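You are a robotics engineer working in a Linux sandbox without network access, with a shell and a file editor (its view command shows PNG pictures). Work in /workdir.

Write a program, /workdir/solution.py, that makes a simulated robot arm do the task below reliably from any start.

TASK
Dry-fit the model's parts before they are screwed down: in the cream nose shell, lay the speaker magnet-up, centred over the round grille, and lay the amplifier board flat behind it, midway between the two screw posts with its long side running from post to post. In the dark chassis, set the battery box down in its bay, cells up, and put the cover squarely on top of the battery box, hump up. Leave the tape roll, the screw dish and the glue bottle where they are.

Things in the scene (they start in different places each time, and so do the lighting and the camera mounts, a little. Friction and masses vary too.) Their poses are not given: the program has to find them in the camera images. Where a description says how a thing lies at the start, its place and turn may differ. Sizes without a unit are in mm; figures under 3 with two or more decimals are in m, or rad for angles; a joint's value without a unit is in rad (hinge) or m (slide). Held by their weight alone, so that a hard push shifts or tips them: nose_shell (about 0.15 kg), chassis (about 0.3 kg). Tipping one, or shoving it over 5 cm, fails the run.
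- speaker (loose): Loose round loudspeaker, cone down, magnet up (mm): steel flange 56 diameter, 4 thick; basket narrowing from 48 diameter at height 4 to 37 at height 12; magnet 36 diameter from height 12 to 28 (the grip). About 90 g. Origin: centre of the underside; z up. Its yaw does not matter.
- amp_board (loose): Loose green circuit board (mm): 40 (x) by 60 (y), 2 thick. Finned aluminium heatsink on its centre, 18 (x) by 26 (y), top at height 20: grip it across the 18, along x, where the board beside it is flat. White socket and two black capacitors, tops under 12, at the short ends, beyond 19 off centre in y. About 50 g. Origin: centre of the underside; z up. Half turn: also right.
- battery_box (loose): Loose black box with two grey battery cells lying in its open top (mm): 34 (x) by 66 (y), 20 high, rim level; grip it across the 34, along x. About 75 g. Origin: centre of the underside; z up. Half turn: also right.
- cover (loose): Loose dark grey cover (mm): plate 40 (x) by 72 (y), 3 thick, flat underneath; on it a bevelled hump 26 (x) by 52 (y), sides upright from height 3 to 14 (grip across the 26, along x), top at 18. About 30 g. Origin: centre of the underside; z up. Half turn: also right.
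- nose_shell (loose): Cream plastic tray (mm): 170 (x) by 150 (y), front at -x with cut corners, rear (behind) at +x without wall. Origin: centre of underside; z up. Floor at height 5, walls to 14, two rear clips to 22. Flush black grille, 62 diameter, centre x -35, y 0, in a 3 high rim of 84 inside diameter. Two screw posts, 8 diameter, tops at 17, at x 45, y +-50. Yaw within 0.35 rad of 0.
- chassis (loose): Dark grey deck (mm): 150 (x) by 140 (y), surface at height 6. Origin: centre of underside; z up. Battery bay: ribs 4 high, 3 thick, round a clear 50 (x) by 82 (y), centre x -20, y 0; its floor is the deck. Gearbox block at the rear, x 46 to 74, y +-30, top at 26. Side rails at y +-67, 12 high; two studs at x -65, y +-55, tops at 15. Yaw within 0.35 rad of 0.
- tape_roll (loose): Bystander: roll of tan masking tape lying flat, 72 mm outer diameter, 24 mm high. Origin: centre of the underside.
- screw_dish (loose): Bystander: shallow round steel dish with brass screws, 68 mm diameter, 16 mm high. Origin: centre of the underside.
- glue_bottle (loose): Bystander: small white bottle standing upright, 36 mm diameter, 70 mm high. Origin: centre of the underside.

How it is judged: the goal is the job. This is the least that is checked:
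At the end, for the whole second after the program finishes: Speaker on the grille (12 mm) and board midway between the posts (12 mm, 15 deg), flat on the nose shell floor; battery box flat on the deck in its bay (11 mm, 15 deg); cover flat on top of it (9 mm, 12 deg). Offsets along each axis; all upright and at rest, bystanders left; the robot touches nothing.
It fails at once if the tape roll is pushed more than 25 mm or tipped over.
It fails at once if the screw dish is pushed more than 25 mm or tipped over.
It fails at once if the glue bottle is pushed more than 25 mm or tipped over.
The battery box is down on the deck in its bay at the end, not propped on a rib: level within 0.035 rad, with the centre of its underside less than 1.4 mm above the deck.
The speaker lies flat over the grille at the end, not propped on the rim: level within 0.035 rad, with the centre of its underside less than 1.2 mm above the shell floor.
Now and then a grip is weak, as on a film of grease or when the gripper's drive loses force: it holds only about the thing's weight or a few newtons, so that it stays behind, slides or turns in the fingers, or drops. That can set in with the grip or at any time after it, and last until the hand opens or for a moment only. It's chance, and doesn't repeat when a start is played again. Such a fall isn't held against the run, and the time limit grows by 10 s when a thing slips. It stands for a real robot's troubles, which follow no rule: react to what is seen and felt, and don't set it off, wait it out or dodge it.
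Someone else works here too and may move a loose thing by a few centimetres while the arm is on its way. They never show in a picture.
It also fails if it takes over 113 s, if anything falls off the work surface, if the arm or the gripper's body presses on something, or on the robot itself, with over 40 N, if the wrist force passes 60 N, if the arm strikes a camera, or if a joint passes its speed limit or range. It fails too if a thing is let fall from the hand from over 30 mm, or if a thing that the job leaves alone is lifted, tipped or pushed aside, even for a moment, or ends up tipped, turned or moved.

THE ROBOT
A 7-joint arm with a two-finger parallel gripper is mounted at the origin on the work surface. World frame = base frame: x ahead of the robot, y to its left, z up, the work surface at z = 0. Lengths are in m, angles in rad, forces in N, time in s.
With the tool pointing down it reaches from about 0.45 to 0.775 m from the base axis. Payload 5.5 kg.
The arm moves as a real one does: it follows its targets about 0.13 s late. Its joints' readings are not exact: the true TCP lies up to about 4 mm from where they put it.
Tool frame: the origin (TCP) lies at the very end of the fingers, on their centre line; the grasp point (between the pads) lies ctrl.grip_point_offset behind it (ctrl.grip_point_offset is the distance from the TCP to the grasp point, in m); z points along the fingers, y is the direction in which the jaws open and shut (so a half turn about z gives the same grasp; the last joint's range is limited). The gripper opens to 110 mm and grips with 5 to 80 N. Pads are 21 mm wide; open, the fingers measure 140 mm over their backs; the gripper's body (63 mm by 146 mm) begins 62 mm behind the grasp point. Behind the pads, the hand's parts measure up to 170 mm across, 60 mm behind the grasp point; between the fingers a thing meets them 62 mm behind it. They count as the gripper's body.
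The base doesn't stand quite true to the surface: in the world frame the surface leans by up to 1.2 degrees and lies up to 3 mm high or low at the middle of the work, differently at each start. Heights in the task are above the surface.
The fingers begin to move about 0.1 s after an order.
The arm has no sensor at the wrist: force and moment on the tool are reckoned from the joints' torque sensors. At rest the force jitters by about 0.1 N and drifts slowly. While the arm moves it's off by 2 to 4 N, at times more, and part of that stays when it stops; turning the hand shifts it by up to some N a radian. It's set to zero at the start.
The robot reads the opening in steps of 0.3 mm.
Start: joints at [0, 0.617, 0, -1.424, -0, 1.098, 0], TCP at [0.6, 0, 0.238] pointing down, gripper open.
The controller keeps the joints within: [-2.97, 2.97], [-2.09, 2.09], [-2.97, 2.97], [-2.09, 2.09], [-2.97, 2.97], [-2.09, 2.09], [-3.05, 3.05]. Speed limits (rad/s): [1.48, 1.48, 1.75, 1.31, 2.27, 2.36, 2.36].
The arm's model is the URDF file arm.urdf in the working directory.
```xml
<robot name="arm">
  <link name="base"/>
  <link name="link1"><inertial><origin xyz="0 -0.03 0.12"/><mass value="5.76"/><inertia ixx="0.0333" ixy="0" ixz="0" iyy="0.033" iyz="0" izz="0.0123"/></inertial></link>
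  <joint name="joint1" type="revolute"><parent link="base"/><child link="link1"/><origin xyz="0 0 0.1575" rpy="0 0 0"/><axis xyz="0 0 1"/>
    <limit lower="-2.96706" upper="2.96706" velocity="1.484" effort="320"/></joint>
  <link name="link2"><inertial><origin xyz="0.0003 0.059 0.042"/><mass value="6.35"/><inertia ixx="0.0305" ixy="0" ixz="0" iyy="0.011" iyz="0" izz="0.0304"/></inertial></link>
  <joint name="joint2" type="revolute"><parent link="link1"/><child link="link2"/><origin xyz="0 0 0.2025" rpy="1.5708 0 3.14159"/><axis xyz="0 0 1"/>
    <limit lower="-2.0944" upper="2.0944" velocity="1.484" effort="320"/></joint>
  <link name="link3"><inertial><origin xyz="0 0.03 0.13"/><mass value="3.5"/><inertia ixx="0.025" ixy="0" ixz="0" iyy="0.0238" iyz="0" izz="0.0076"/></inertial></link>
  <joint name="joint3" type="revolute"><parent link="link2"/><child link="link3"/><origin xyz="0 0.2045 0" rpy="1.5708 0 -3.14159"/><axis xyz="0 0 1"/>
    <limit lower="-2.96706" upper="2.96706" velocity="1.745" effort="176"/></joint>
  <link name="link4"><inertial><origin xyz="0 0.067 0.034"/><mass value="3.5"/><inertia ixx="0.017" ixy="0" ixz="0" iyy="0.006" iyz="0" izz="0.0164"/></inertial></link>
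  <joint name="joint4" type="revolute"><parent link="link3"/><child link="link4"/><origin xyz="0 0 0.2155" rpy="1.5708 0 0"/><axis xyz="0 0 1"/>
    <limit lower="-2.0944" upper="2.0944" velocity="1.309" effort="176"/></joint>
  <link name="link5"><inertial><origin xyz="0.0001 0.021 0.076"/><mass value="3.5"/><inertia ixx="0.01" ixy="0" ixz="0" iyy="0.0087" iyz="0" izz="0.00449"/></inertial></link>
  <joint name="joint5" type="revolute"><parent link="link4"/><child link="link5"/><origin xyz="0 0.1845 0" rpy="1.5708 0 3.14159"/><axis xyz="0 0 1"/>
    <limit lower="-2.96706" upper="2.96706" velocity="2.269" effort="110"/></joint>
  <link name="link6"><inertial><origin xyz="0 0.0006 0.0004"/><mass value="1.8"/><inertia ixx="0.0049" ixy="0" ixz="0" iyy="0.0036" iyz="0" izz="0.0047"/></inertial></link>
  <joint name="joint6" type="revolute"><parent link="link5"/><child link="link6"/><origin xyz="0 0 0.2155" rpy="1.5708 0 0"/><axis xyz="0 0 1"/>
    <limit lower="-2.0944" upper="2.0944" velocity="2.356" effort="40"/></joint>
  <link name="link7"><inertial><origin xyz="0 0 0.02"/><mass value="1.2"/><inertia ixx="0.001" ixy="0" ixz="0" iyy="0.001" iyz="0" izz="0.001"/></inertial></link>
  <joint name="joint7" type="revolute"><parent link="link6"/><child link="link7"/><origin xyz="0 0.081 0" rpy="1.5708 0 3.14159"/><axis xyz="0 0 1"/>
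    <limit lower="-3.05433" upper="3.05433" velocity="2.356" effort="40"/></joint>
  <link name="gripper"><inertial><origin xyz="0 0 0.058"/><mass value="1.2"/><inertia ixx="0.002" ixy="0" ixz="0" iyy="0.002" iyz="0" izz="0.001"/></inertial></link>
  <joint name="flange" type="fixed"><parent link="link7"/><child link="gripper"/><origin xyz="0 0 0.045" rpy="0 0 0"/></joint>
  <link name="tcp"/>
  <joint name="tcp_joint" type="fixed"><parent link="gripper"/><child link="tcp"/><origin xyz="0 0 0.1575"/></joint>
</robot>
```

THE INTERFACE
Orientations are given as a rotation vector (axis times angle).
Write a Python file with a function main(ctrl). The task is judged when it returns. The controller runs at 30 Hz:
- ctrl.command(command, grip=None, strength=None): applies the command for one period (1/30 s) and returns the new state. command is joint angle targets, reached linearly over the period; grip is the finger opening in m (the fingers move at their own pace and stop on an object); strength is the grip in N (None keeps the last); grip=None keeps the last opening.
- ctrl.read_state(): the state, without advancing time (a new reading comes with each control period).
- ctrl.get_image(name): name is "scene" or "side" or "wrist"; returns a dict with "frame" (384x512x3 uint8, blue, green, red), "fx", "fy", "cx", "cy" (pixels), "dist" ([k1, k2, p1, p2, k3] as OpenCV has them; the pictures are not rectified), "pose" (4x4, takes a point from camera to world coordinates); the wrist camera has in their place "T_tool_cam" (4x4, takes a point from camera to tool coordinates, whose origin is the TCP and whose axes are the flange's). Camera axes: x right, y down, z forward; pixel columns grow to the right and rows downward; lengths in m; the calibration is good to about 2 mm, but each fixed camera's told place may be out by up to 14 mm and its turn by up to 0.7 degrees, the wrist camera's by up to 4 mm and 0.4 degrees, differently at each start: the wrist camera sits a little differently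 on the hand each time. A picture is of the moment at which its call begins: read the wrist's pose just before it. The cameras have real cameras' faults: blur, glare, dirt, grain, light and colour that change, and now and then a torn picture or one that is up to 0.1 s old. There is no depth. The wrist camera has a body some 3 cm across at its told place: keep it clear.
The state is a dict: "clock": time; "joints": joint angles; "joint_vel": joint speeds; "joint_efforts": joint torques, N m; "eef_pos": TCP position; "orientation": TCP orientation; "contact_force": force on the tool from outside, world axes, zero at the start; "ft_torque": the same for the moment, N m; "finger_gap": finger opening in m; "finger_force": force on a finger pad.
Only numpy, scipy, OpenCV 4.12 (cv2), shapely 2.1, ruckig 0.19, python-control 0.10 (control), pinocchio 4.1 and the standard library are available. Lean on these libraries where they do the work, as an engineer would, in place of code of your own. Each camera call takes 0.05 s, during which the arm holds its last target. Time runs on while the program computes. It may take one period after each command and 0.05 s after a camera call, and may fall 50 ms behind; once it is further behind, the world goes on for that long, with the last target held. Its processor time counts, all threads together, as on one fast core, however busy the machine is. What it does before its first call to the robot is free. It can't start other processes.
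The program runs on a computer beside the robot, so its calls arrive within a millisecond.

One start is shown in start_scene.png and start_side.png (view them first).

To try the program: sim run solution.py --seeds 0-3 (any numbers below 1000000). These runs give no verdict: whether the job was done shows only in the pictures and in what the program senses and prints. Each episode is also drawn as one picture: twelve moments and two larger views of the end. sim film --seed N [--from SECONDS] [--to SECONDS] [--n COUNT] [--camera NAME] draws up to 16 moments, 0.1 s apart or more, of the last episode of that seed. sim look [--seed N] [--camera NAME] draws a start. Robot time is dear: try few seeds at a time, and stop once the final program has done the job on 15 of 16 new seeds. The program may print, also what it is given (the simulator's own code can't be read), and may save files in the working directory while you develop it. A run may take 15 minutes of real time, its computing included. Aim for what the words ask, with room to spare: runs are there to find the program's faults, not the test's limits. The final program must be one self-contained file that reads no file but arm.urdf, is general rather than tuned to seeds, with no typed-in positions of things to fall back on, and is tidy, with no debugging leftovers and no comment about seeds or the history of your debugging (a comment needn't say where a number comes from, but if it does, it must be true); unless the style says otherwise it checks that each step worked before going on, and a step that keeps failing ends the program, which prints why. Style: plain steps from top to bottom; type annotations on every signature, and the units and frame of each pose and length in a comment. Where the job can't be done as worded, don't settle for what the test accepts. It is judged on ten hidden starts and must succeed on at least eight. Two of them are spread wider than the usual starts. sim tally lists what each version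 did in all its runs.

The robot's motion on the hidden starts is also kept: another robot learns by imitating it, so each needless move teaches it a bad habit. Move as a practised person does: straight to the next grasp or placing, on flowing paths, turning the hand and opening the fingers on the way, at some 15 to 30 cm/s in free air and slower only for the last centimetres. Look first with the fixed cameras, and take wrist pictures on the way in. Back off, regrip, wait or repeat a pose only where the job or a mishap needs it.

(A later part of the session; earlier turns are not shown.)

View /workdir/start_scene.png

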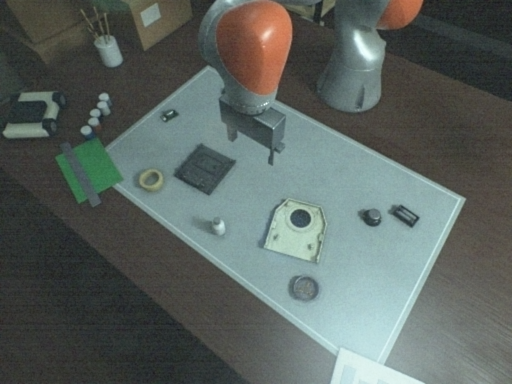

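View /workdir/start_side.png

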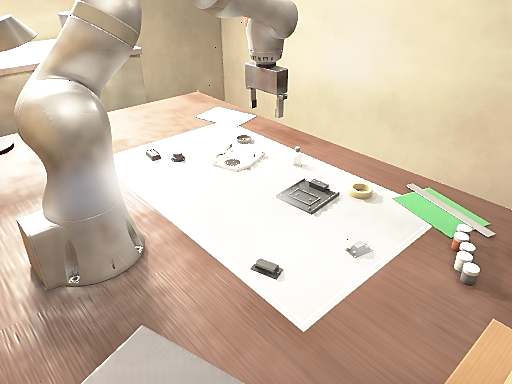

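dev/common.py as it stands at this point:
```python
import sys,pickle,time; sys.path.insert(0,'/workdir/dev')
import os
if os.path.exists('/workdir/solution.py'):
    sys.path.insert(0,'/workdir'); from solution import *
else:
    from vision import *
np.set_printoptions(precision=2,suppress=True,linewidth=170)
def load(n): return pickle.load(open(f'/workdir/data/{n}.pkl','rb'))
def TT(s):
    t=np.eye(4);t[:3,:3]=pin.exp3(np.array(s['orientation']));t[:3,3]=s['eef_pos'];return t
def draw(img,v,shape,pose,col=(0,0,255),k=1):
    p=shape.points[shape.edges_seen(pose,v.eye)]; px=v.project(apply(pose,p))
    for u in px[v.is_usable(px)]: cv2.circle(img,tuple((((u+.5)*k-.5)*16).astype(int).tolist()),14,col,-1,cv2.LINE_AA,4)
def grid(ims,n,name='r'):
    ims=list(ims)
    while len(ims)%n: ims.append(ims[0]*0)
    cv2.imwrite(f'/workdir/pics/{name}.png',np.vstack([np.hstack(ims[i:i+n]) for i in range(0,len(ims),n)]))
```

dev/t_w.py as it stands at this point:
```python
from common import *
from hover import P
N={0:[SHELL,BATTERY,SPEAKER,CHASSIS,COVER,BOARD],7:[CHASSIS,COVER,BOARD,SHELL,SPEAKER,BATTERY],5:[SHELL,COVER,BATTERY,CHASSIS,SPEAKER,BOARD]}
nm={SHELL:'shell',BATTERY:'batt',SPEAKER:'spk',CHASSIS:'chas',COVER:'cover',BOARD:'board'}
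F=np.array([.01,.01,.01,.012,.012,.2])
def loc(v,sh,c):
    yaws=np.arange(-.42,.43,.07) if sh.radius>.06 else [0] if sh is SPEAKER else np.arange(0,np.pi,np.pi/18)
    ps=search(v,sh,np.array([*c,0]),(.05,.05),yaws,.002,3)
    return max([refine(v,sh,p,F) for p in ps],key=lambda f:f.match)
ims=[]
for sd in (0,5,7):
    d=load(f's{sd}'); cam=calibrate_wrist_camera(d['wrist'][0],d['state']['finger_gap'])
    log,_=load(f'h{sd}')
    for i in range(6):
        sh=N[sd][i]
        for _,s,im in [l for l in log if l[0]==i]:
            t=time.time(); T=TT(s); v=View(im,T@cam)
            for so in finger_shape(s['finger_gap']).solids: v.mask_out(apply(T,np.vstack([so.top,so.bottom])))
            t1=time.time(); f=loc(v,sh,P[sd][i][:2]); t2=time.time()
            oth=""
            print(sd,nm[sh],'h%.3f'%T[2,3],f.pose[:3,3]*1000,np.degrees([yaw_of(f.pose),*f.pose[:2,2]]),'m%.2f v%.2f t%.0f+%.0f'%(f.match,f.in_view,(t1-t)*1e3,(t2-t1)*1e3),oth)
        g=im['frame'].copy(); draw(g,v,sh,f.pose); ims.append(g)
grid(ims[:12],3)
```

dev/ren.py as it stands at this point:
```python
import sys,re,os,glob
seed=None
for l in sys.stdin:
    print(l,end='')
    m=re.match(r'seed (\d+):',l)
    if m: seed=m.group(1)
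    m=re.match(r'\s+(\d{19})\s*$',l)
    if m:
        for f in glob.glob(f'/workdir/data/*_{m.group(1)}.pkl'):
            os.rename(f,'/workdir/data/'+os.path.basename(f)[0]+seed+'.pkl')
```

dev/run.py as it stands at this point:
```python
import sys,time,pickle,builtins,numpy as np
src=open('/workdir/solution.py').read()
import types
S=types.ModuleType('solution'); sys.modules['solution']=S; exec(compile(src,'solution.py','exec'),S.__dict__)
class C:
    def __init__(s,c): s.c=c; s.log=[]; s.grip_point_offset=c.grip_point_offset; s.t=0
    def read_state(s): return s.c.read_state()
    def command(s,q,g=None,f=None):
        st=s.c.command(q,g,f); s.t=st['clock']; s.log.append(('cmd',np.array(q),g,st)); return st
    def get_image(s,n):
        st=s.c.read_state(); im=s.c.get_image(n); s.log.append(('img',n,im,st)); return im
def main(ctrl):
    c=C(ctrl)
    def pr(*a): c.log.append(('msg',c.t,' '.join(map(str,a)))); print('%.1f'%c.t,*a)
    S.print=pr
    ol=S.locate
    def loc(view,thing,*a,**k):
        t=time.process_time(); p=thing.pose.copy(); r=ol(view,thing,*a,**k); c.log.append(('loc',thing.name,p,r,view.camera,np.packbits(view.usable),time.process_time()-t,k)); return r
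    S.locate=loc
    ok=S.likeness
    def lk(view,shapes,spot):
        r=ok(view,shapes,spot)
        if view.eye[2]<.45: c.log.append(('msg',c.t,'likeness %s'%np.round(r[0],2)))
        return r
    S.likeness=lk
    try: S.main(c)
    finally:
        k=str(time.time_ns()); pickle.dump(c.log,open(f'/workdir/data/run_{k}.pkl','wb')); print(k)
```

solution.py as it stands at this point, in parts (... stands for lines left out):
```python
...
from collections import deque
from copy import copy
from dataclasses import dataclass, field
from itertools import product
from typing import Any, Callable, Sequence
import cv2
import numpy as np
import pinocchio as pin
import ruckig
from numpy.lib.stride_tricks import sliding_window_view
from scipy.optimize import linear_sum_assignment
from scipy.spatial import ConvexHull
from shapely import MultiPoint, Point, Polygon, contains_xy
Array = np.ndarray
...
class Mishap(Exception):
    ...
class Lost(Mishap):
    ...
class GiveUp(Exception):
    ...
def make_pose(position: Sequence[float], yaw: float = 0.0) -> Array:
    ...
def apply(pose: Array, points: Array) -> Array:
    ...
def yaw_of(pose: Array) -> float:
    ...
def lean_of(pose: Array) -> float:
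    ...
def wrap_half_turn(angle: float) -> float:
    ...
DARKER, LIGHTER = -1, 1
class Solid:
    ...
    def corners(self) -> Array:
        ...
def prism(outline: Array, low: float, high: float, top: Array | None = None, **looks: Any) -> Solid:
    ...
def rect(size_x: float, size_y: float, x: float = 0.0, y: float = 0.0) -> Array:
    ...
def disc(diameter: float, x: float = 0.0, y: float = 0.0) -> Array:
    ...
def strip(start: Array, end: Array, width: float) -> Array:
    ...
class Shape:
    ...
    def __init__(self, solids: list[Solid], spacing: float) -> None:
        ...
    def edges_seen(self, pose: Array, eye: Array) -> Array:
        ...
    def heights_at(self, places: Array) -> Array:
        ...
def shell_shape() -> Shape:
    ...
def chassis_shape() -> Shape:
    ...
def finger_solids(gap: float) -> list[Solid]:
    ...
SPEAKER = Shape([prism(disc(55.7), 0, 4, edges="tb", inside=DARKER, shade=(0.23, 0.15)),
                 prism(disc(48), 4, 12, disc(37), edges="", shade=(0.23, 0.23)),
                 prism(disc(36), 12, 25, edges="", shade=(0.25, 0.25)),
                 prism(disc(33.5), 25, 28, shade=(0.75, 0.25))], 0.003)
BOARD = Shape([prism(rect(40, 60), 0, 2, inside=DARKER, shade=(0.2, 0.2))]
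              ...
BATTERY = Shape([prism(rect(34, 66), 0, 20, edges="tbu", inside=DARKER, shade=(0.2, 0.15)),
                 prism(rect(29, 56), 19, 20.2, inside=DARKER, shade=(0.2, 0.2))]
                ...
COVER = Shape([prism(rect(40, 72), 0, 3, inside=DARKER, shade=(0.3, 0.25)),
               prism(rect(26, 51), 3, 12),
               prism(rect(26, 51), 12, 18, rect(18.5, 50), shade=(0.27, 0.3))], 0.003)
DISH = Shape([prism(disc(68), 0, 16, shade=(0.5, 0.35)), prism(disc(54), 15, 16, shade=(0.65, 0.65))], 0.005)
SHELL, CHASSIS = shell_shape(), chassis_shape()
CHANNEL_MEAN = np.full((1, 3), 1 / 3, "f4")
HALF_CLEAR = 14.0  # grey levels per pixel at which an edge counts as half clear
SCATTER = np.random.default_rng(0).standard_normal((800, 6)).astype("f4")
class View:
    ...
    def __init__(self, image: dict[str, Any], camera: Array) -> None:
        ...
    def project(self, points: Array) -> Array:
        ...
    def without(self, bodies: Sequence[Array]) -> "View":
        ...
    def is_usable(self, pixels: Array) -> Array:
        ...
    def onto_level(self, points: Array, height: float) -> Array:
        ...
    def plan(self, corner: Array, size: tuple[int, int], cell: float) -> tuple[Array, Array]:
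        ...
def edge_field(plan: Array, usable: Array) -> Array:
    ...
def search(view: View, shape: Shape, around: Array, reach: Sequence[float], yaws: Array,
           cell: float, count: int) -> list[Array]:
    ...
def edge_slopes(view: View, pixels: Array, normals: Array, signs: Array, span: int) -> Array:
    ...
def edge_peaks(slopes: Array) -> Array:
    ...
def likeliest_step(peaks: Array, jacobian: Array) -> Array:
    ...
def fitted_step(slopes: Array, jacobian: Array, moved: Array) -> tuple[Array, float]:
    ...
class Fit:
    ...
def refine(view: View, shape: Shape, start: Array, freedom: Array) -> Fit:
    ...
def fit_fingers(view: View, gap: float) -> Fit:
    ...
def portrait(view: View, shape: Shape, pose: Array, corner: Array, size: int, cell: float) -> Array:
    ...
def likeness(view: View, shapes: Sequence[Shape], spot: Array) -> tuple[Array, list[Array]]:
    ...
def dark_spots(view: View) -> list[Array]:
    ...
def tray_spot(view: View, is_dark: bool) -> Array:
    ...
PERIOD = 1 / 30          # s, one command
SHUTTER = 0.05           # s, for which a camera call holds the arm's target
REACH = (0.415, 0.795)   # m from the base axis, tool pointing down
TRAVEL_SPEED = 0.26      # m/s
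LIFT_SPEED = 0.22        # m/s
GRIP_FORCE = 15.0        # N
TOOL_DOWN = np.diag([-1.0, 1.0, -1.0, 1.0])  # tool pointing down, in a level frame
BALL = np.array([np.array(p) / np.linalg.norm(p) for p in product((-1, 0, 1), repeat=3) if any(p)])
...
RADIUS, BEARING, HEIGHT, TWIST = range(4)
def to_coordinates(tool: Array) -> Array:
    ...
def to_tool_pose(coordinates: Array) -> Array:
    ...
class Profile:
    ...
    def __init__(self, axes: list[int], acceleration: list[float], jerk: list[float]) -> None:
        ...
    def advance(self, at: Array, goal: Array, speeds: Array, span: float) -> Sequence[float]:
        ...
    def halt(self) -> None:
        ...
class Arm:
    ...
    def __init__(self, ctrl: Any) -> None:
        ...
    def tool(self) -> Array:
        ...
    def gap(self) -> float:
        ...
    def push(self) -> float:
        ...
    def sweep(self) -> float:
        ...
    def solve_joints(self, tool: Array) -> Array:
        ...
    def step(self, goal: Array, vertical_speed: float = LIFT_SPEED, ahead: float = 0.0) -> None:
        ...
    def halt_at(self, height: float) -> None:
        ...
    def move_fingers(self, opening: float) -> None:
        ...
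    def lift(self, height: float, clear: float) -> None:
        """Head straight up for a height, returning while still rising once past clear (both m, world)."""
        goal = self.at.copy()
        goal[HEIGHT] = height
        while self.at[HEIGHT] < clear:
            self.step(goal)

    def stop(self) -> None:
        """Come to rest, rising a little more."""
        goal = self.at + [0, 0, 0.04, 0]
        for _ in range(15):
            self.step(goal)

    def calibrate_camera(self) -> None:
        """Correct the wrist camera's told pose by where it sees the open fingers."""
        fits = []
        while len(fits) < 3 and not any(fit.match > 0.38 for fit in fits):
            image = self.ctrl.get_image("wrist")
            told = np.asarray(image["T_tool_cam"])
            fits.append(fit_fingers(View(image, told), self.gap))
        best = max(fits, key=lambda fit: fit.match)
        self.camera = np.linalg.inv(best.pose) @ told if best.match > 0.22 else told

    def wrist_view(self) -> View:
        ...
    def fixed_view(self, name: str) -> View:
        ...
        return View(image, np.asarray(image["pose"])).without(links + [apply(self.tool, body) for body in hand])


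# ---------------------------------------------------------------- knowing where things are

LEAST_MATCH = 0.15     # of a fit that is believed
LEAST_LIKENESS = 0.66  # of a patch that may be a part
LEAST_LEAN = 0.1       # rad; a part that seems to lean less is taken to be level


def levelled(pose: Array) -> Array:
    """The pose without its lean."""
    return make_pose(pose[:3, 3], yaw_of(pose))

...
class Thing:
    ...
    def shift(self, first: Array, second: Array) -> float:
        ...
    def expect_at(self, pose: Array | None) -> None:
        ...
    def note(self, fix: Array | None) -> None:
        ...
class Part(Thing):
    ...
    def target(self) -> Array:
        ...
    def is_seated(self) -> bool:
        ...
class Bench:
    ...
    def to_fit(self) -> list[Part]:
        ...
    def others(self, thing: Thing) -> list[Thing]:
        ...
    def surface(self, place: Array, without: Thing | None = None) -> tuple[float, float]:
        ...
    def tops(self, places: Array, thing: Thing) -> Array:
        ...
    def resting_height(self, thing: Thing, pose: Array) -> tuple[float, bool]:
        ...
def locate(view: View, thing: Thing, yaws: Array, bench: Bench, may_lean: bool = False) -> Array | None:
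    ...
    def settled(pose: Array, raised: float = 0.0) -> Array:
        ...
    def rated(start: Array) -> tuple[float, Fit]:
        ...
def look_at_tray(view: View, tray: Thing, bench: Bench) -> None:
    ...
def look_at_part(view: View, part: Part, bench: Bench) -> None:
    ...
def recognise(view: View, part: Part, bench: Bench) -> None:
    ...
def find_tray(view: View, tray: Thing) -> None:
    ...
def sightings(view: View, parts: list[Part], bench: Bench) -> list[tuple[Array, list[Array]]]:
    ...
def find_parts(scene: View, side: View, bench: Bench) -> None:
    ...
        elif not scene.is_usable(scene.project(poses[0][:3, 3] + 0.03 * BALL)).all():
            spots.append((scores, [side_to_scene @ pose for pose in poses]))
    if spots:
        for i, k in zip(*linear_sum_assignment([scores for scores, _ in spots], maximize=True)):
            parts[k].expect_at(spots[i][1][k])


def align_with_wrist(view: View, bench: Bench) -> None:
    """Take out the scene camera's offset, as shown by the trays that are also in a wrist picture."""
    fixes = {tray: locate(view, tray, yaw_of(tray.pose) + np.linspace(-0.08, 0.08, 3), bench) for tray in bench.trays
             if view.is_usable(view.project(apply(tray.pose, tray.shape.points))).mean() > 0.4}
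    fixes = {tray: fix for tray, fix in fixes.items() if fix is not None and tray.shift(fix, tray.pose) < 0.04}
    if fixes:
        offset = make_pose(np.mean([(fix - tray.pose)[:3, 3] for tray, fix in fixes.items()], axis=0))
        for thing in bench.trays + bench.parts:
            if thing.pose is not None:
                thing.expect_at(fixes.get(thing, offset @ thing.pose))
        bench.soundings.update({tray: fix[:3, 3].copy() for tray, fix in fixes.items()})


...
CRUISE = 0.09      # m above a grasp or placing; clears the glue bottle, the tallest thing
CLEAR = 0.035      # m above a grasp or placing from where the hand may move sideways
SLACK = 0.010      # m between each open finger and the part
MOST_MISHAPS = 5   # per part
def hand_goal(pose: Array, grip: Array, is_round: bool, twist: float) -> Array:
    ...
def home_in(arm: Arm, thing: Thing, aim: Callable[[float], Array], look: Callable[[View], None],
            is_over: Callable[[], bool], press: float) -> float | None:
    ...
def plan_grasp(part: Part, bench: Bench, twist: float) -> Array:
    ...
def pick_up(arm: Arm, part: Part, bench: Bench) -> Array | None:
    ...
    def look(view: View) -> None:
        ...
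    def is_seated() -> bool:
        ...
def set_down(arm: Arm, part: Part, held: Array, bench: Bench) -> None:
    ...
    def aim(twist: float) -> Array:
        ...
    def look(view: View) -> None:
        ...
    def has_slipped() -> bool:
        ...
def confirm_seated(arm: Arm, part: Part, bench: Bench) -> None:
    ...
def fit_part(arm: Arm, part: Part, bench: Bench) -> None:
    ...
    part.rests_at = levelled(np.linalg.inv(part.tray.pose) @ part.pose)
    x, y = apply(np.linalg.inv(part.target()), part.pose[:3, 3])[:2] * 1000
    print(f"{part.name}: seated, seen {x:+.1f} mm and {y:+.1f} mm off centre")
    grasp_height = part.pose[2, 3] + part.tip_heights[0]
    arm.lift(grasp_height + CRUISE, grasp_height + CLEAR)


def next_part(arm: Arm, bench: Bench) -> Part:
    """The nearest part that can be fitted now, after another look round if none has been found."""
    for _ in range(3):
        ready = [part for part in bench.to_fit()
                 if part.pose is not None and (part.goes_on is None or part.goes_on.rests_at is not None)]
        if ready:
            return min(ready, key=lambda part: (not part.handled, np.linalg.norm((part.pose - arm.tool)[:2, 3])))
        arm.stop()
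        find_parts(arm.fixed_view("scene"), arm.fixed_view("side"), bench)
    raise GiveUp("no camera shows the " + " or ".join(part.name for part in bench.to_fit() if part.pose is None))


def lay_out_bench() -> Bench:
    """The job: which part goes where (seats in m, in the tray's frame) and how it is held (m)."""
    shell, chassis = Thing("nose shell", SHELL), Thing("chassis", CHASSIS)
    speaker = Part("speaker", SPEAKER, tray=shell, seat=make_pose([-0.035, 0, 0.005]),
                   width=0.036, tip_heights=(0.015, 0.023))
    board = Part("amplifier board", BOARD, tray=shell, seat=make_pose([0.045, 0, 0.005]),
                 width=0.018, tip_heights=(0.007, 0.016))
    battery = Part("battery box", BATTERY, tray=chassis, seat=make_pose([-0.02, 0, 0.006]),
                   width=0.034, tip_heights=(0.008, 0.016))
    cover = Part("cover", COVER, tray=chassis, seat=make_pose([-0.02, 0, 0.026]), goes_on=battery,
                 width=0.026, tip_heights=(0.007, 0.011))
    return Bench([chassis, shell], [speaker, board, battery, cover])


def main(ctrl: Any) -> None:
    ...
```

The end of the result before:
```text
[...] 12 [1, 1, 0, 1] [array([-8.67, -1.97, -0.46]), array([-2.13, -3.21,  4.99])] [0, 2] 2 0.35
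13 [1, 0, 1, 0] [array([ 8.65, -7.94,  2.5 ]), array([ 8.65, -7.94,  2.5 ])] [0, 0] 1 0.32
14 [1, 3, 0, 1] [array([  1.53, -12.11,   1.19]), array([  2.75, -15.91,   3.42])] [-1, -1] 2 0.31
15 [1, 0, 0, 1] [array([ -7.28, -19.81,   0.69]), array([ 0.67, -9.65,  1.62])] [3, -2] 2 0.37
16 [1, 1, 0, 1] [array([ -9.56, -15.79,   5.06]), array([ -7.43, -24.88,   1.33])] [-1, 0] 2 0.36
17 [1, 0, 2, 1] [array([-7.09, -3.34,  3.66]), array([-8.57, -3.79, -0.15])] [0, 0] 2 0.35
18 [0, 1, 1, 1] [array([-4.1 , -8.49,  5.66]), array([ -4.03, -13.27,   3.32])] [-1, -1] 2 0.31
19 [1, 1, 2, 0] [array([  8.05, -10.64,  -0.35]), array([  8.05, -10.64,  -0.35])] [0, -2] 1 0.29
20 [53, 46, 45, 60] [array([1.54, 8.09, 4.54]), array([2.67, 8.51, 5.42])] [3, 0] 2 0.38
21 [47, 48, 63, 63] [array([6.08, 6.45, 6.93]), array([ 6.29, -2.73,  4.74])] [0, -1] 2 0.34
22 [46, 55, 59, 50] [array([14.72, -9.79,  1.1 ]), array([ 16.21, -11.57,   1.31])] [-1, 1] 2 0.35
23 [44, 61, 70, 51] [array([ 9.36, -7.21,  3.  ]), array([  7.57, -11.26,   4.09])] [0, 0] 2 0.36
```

```bash
cd /workdir && export OMP_NUM_THREADS=1 OPENBLAS_NUM_THREADS=1; cat > dev/t_w.py <<'E'
from common import *
class Fake:
    def __init__(s,d): s.d=d
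    def read_state(s): return s.d['state']
    def get_image(s,n): return s.d[n][0]
ims=[]
for i in range(24):
    b=lay_out_bench(); a=Arm(Fake(load(f's{i}'))); a.calibrate_camera()
    sc,si=a.fixed_view('scene'),a.fixed_view('side'); [find_tray(sc,x) for x in b.trays]; find_parts(sc,si,b); w=a.wrist_view(); align_with_wrist(w,b)
    P=[p.pose for p in b.parts]; vis=[p is not None and bool(w.is_usable(w.project(p[:3,3]))) for p in P]
    for p in b.parts: p.pose=None
    S=sightings(w,b.parts,b)
    print(i,[(k,P[k][:2,3]) for k in range(4) if vis[k]],[(s,p[0][:2,3]) for s,p in S])
    if i<4: pl,u=w.plan(np.array([.1,-.7,0]),(300,560),.0025); ims.append((pl*np.where(u>0,1,.2)[...,None]).astype('u1'))
print(w.matrix,w.camera,a.at); grid(ims,4)
E
python3 dev/t_w.py
```

View /workdir/pics/r.png

```text
0 [] []
1 [] []
2 [] []
3 [] [(array([0.54, 0.62, 0.63, 0.8 ], dtype=float32), array([ 0.55, -0.11]))]
4 [] []
5 [] []
6 [] [(array([0.45, 0.55, 0.55, 0.71], dtype=float32), array([0.69, 0.02]))]
7 [] []
8 [] [(array([0.47, 0.6 , 0.81, 0.81], dtype=float32), array([ 0.56, -0.02]))]
9 [] []
10 [] []
11 [] []
12 [] [(array([0.59, 0.65, 0.58, 0.8 ], dtype=float32), array([ 0.44, -0.08])), (array([0.54, 0.56, 0.53, 0.69], dtype=float32), array([0.52, 0.04])), (array([0.55, 0.58, 0.58, 0.71], dtype=float32), array([0.6 , 0.05]))]
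13 [] [(array([0.42, 0.58, 0.57, 0.66], dtype=float32), array([0.69, 0.01]))]
14 [] []
15 [] []
16 [] [(array([0.47, 0.53, 0.58, 0.72], dtype=float32), array([ 0.53, -0.14])), (array([0.48, 0.51, 0.58, 0.71], dtype=float32), array([ 0.54, -0.07])), (array([0.57, 0.61, 0.54, 0.76], dtype=float32), array([ 0.44, -0.04])), (array([0.42, 0.48, 0.63, 0.72], dtype=float32), array([ 0.61, -0.05])), (array([0.71, 0.75, 0.75, 0.86], dtype=float32), array([0.53, 0.18]))]
17 [] []
18 [] []
19 [] [(array([0.59, 0.65, 0.58, 0.79], dtype=float32), array([0.46, 0.12])), (array([0.56, 0.6 , 0.55, 0.75], dtype=float32), array([ 0.46, -0.01])), (array([0.56, 0.61, 0.55, 0.75], dtype=float32), array([0.46, 0.04])), (array([0.42, 0.5 , 0.61, 0.71], dtype=float32), array([ 0.62, -0.  ])), (array([0.54, 0.57, 0.59, 0.76], dtype=float32), array([0.55, 0.03])), (array([0.45, 0.56, 0.55, 0.69], dtype=float32), array([ 0.55, -0.09])), (array([0.5 , 0.54, 0.54, 0.71], dtype=float32), array([0.55, 0.11]))]
20 [] []
21 [] []
22 [] []
23 [] []
[[483.6    0.   265.66]
 [  0.   483.6  191.1 ]
 [  0.     0.     1.  ]] [[ 0.   -0.95 -0.32  0.68]
 [-1.   -0.   -0.   -0.  ]
 [ 0.    0.32 -0.95  0.37]
 [ 0.    0.    0.    1.  ]] [ 0.6   0.    0.24 -0.  ]
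```

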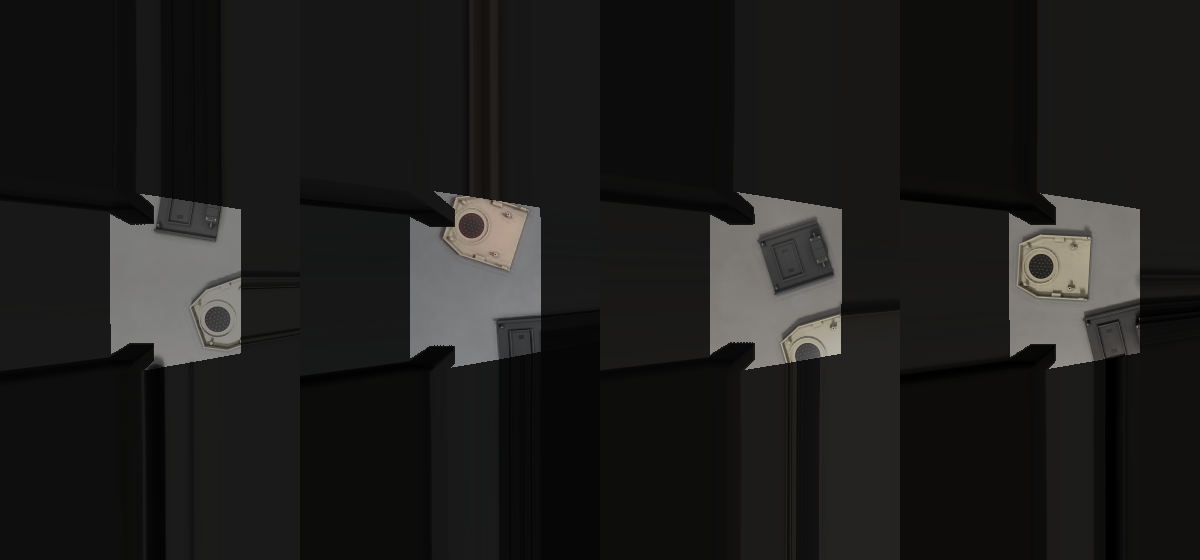

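```bash
cd /workdir && export OMP_NUM_THREADS=1 OPENBLAS_NUM_THREADS=1; python3 - <<'E'
exec(open('dev/ed.py').read())
between('    def stop(self)','    def calibrate_camera','''    def go_to(self, goal: Array) -> None:
        """Move to a goal (arm coordinates) and come to rest there."""
        while np.abs(self.at - goal).max() > 1e-4:
            self.step(goal)
        for _ in range(4):  # the arm follows late
            self.step(goal)

    def stop(self) -> None:
        """End a lift a little higher up."""
        self.go_to(self.at + [0, 0, 0.04, 0])

''')
rep('''def align_with_wrist(''','''def find_parts_below(view: View, bench: Bench) -> None:
    """Find parts whose place is unknown in a wrist picture taken from high up."""
    parts = [part for part in bench.parts if part.pose is None]
    for scores, poses in sightings(view, parts, bench):
        if scores.max() > CLEAR_LIKENESS:
            parts[scores.argmax()].expect_at(poses[scores.argmax()])


def align_with_wrist(''')
rep('''LEAST_LEAN = 0.1 ''','''CLEAR_LIKENESS = 0.87  # of a patch in a wrist picture that is no mere shadow
LEAST_LEAN = 0.1 ''')
between('def next_part(','def lay_out_bench','''def next_part(arm: Arm, bench: Bench) -> Part:
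    """The nearest part that can be fitted now. If none has been found, the arm goes looking."""
    def ready() -> list[Part]:
        return [part for part in bench.to_fit()
                if part.pose is not None and (part.goes_on is None or part.goes_on.rests_at is not None)]

    if not ready():
        arm.stop()
        find_parts(arm.fixed_view("scene"), arm.fixed_view("side"), bench)
    for bearing in np.array([1, 0, -1]) * np.copysign(0.62, arm.at[BEARING]):
        if not ready():
            arm.go_to(np.array([0.64, bearing, 0.25, 0.0]))
            find_parts_below(arm.wrist_view(), bench)
        if not ready():
            find_parts(arm.fixed_view("scene"), arm.fixed_view("side"), bench)
    if not ready():
        raise GiveUp("no camera shows the " + " or ".join(part.name for part in bench.to_fit() if part.pose is None))
    return min(ready(), key=lambda part: (not part.handled, np.linalg.norm((part.pose - arm.tool)[:2, 3])))


''')
save()
E
cat > dev/fault.py <<'E'
# development only: injects faults to exercise the recovery steps
import json,numpy as np
exec(open('/workdir/dev/run.py').read().replace('def main(ctrl)','def base(ctrl)'))
cfg=json.load(open('/workdir/dev/fault.json'))
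def main(ctrl):
    todo=dict(cfg.get('drop',{})); cur={}
    osd=S.set_down
    def sd(arm,part,held,bench):
        cur.clear()
        if part.name in todo: cur.update(part=part,arm=arm,when=todo.pop(part.name),t0=arm.state['clock'])
        try: return osd(arm,part,held,bench)
        finally:
            if 'until' not in cur: cur.clear()
    S.set_down=sd
    oc=C.command
    def cmd(s,q,g=None,f=None):
        if 'part' in cur:
            p,a,(kind,v)=cur['part'],cur['arm'],cur['when']; d=(a.tool-p.target())[:3,3]
            if 'until' not in cur and ((kind=='t' and s.t-cur['t0']>v) or (kind=='d' and np.linalg.norm(d[:2])<v) or (kind=='h' and np.linalg.norm(d[:2])<.01 and d[2]<v)):
                cur['until']=s.t+.2; S.print('INJECT drop',p.name,np.round(d*1000))
            if 'until' in cur:
                if s.t<cur['until']: g=p.width+.003
                else: cur.clear()
        return oc(s,q,g,f)
    C.command=cmd
    if cfg.get('blind'):
        of=S.find_parts
        def fp(sc,si,b):
            hid=[p for p in b.parts if p.name==cfg['blind'] and p.pose is None]
            of(sc,si,b)
            for p in hid: p.pose=None
        S.find_parts=fp
    base(ctrl)
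E
echo '{"drop":{"speaker":["t",0.6],"amplifier board":["d",0.07],"battery box":["d",0.05],"cover":["h",0.07]},"blind":"cover"}' > dev/fault.json
sim run dev/fault.py --seeds 21,22 | python3 dev/ren.py
```

```text
seed 21: stopped at 44.95 s: the program stopped with an error, or used up its computing time (44.95 s, 0.7 s of it while the program computed)
  peaks (forces smoothed over 0.04 s; joint_speed as a share of its limit): {'wrist_N': 21.45, 'joint_speed': 0.67}
  printed:
    Traceback (most recent call last):
      File "/workdir/dev/fault.py", line 33, in main
        base(ctrl)
        ~~~~^^^^^^
      File "<string>", line 28, in base
    OSError: [Errno 27] File too large
    5.1 INJECT drop amplifier board [ -6. -67.  97.]
    5.5 amplifier board: it slipped from the fingers
    10.6 amplifier board: seated, seen +0.0 mm and +0.5 mm off centre
    15.0 INJECT drop speaker [-27. 144. 105.]
    15.4 speaker: it slipped from the fingers
    21.1 speaker: seated, seen +0.1 mm and +5.3 mm off centre
    27.3 INJECT drop battery box [18. 42. 98.]
    27.8 battery box: it slipped from the fingers
    32.8 battery box: seated, seen +0.2 mm and +2.4 mm off centre
    38.5 cover: it slipped from the fingers
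    44.1 cover: seated, seen +0.3 mm and +0.1 mm off centre
    44.5 All four parts are fitted.
seed 22: stopped at 46.80 s: the force at the wrist passed 60 N (46.8 s, 0.81 s of it while the program computed)
  peaks (forces smoothed over 0.04 s; joint_speed as a share of its limit): {'wrist_N': 62.63, 'joint_speed': 0.66}
  printed:
    Traceback (most recent call last):
      File "<string>", line 26, in base
      File "solution.py", line 1146, in main
        fit_part(arm, part, bench)
        ~~~~~~~~^^^^^^^^^^^^^^^^^^
      File "solution.py", line 1088, in fit_part
        held = pick_up(arm, part, bench)
      File "solution.py", line 1022, in pick_up
        arm.lift(arm.at[HEIGHT] + CLEAR, arm.at[HEIGHT] + 0.02)
        ~~~~~~~~^^^^^^^^^^^^^^^^^^^^^^^^^^^^^^^^^^^^^^^^^^^^^^^
      File "solution.py", line 619, in lift
        self.step(goal)
        ~~~~~~~~~^^^^^^
      File "solution.py", line 597, in step
        self.state = self.ctrl.command(self.joints, self.opening, GRIP_FORCE)
                     ~~~~~~~~~~~~~~~~~^^^^^^^^^^^^^^^^^^^^^^^^^^^^^^^^^^^^^^^
      File "/workdir/dev/fault.py", line 24, in cmd
        return oc(s,q,g,f)
      File "<string>", line 9, in command
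    Over: ended
    
    During handling of the above exception, another exception occurred:
    
    Traceback (most recent call last):
      File "/workdir/dev/fault.py", line 33, in main
        base(ctrl)
        ~~~~^^^^^^
      File "<string>", line 28, in base
    OSError: [Errno 27] File too large
    4.6 INJECT drop speaker [ -99. -153.  105.]
    4.9 speaker: it slipped from the fingers
    11.5 speaker: seated, seen +0.6 mm and -0.4 mm off centre
    17.3 INJECT drop battery box [ 23. -40.  98.]
    17.8 battery box: it slipped from the fingers
    23.4 battery box: seated, seen +0.0 mm and +0.2 mm off centre
    28.4 INJECT drop amplifier board [-18.  63.  97.]
    28.8 amplifier board: it slipped from the fingers
    33.7 amplifier board: seated, seen +0.0 mm and +0.6 mm off centre
    46.1 INJECT drop cover [-0.  1. 67.]
    46.6 cover: it slipped from the fingers
seed 21 drawn, picture: /workdir/pics/film_38_21.png
seed 22 drawn, picture: /workdir/pics/film_38_22.png
2 run
```

```bash
cd /workdir && ls -la data/run_* ; sim film --seed 22 --from 45.3 --to 46.8 --n 12 --camera wrist
```

View /workdir/pics/film_38_22.png

View /workdir/pics/film_38_21.png

```text
-rw-r--r-- 1 agent agent 67108864 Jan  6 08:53 data/run_1799225626876228332.pkl
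-rw-r--r-- 1 agent agent 67108864 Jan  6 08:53 data/run_1799225634170159767.pkl
picture: /workdir/pics/part_0_22.png
```

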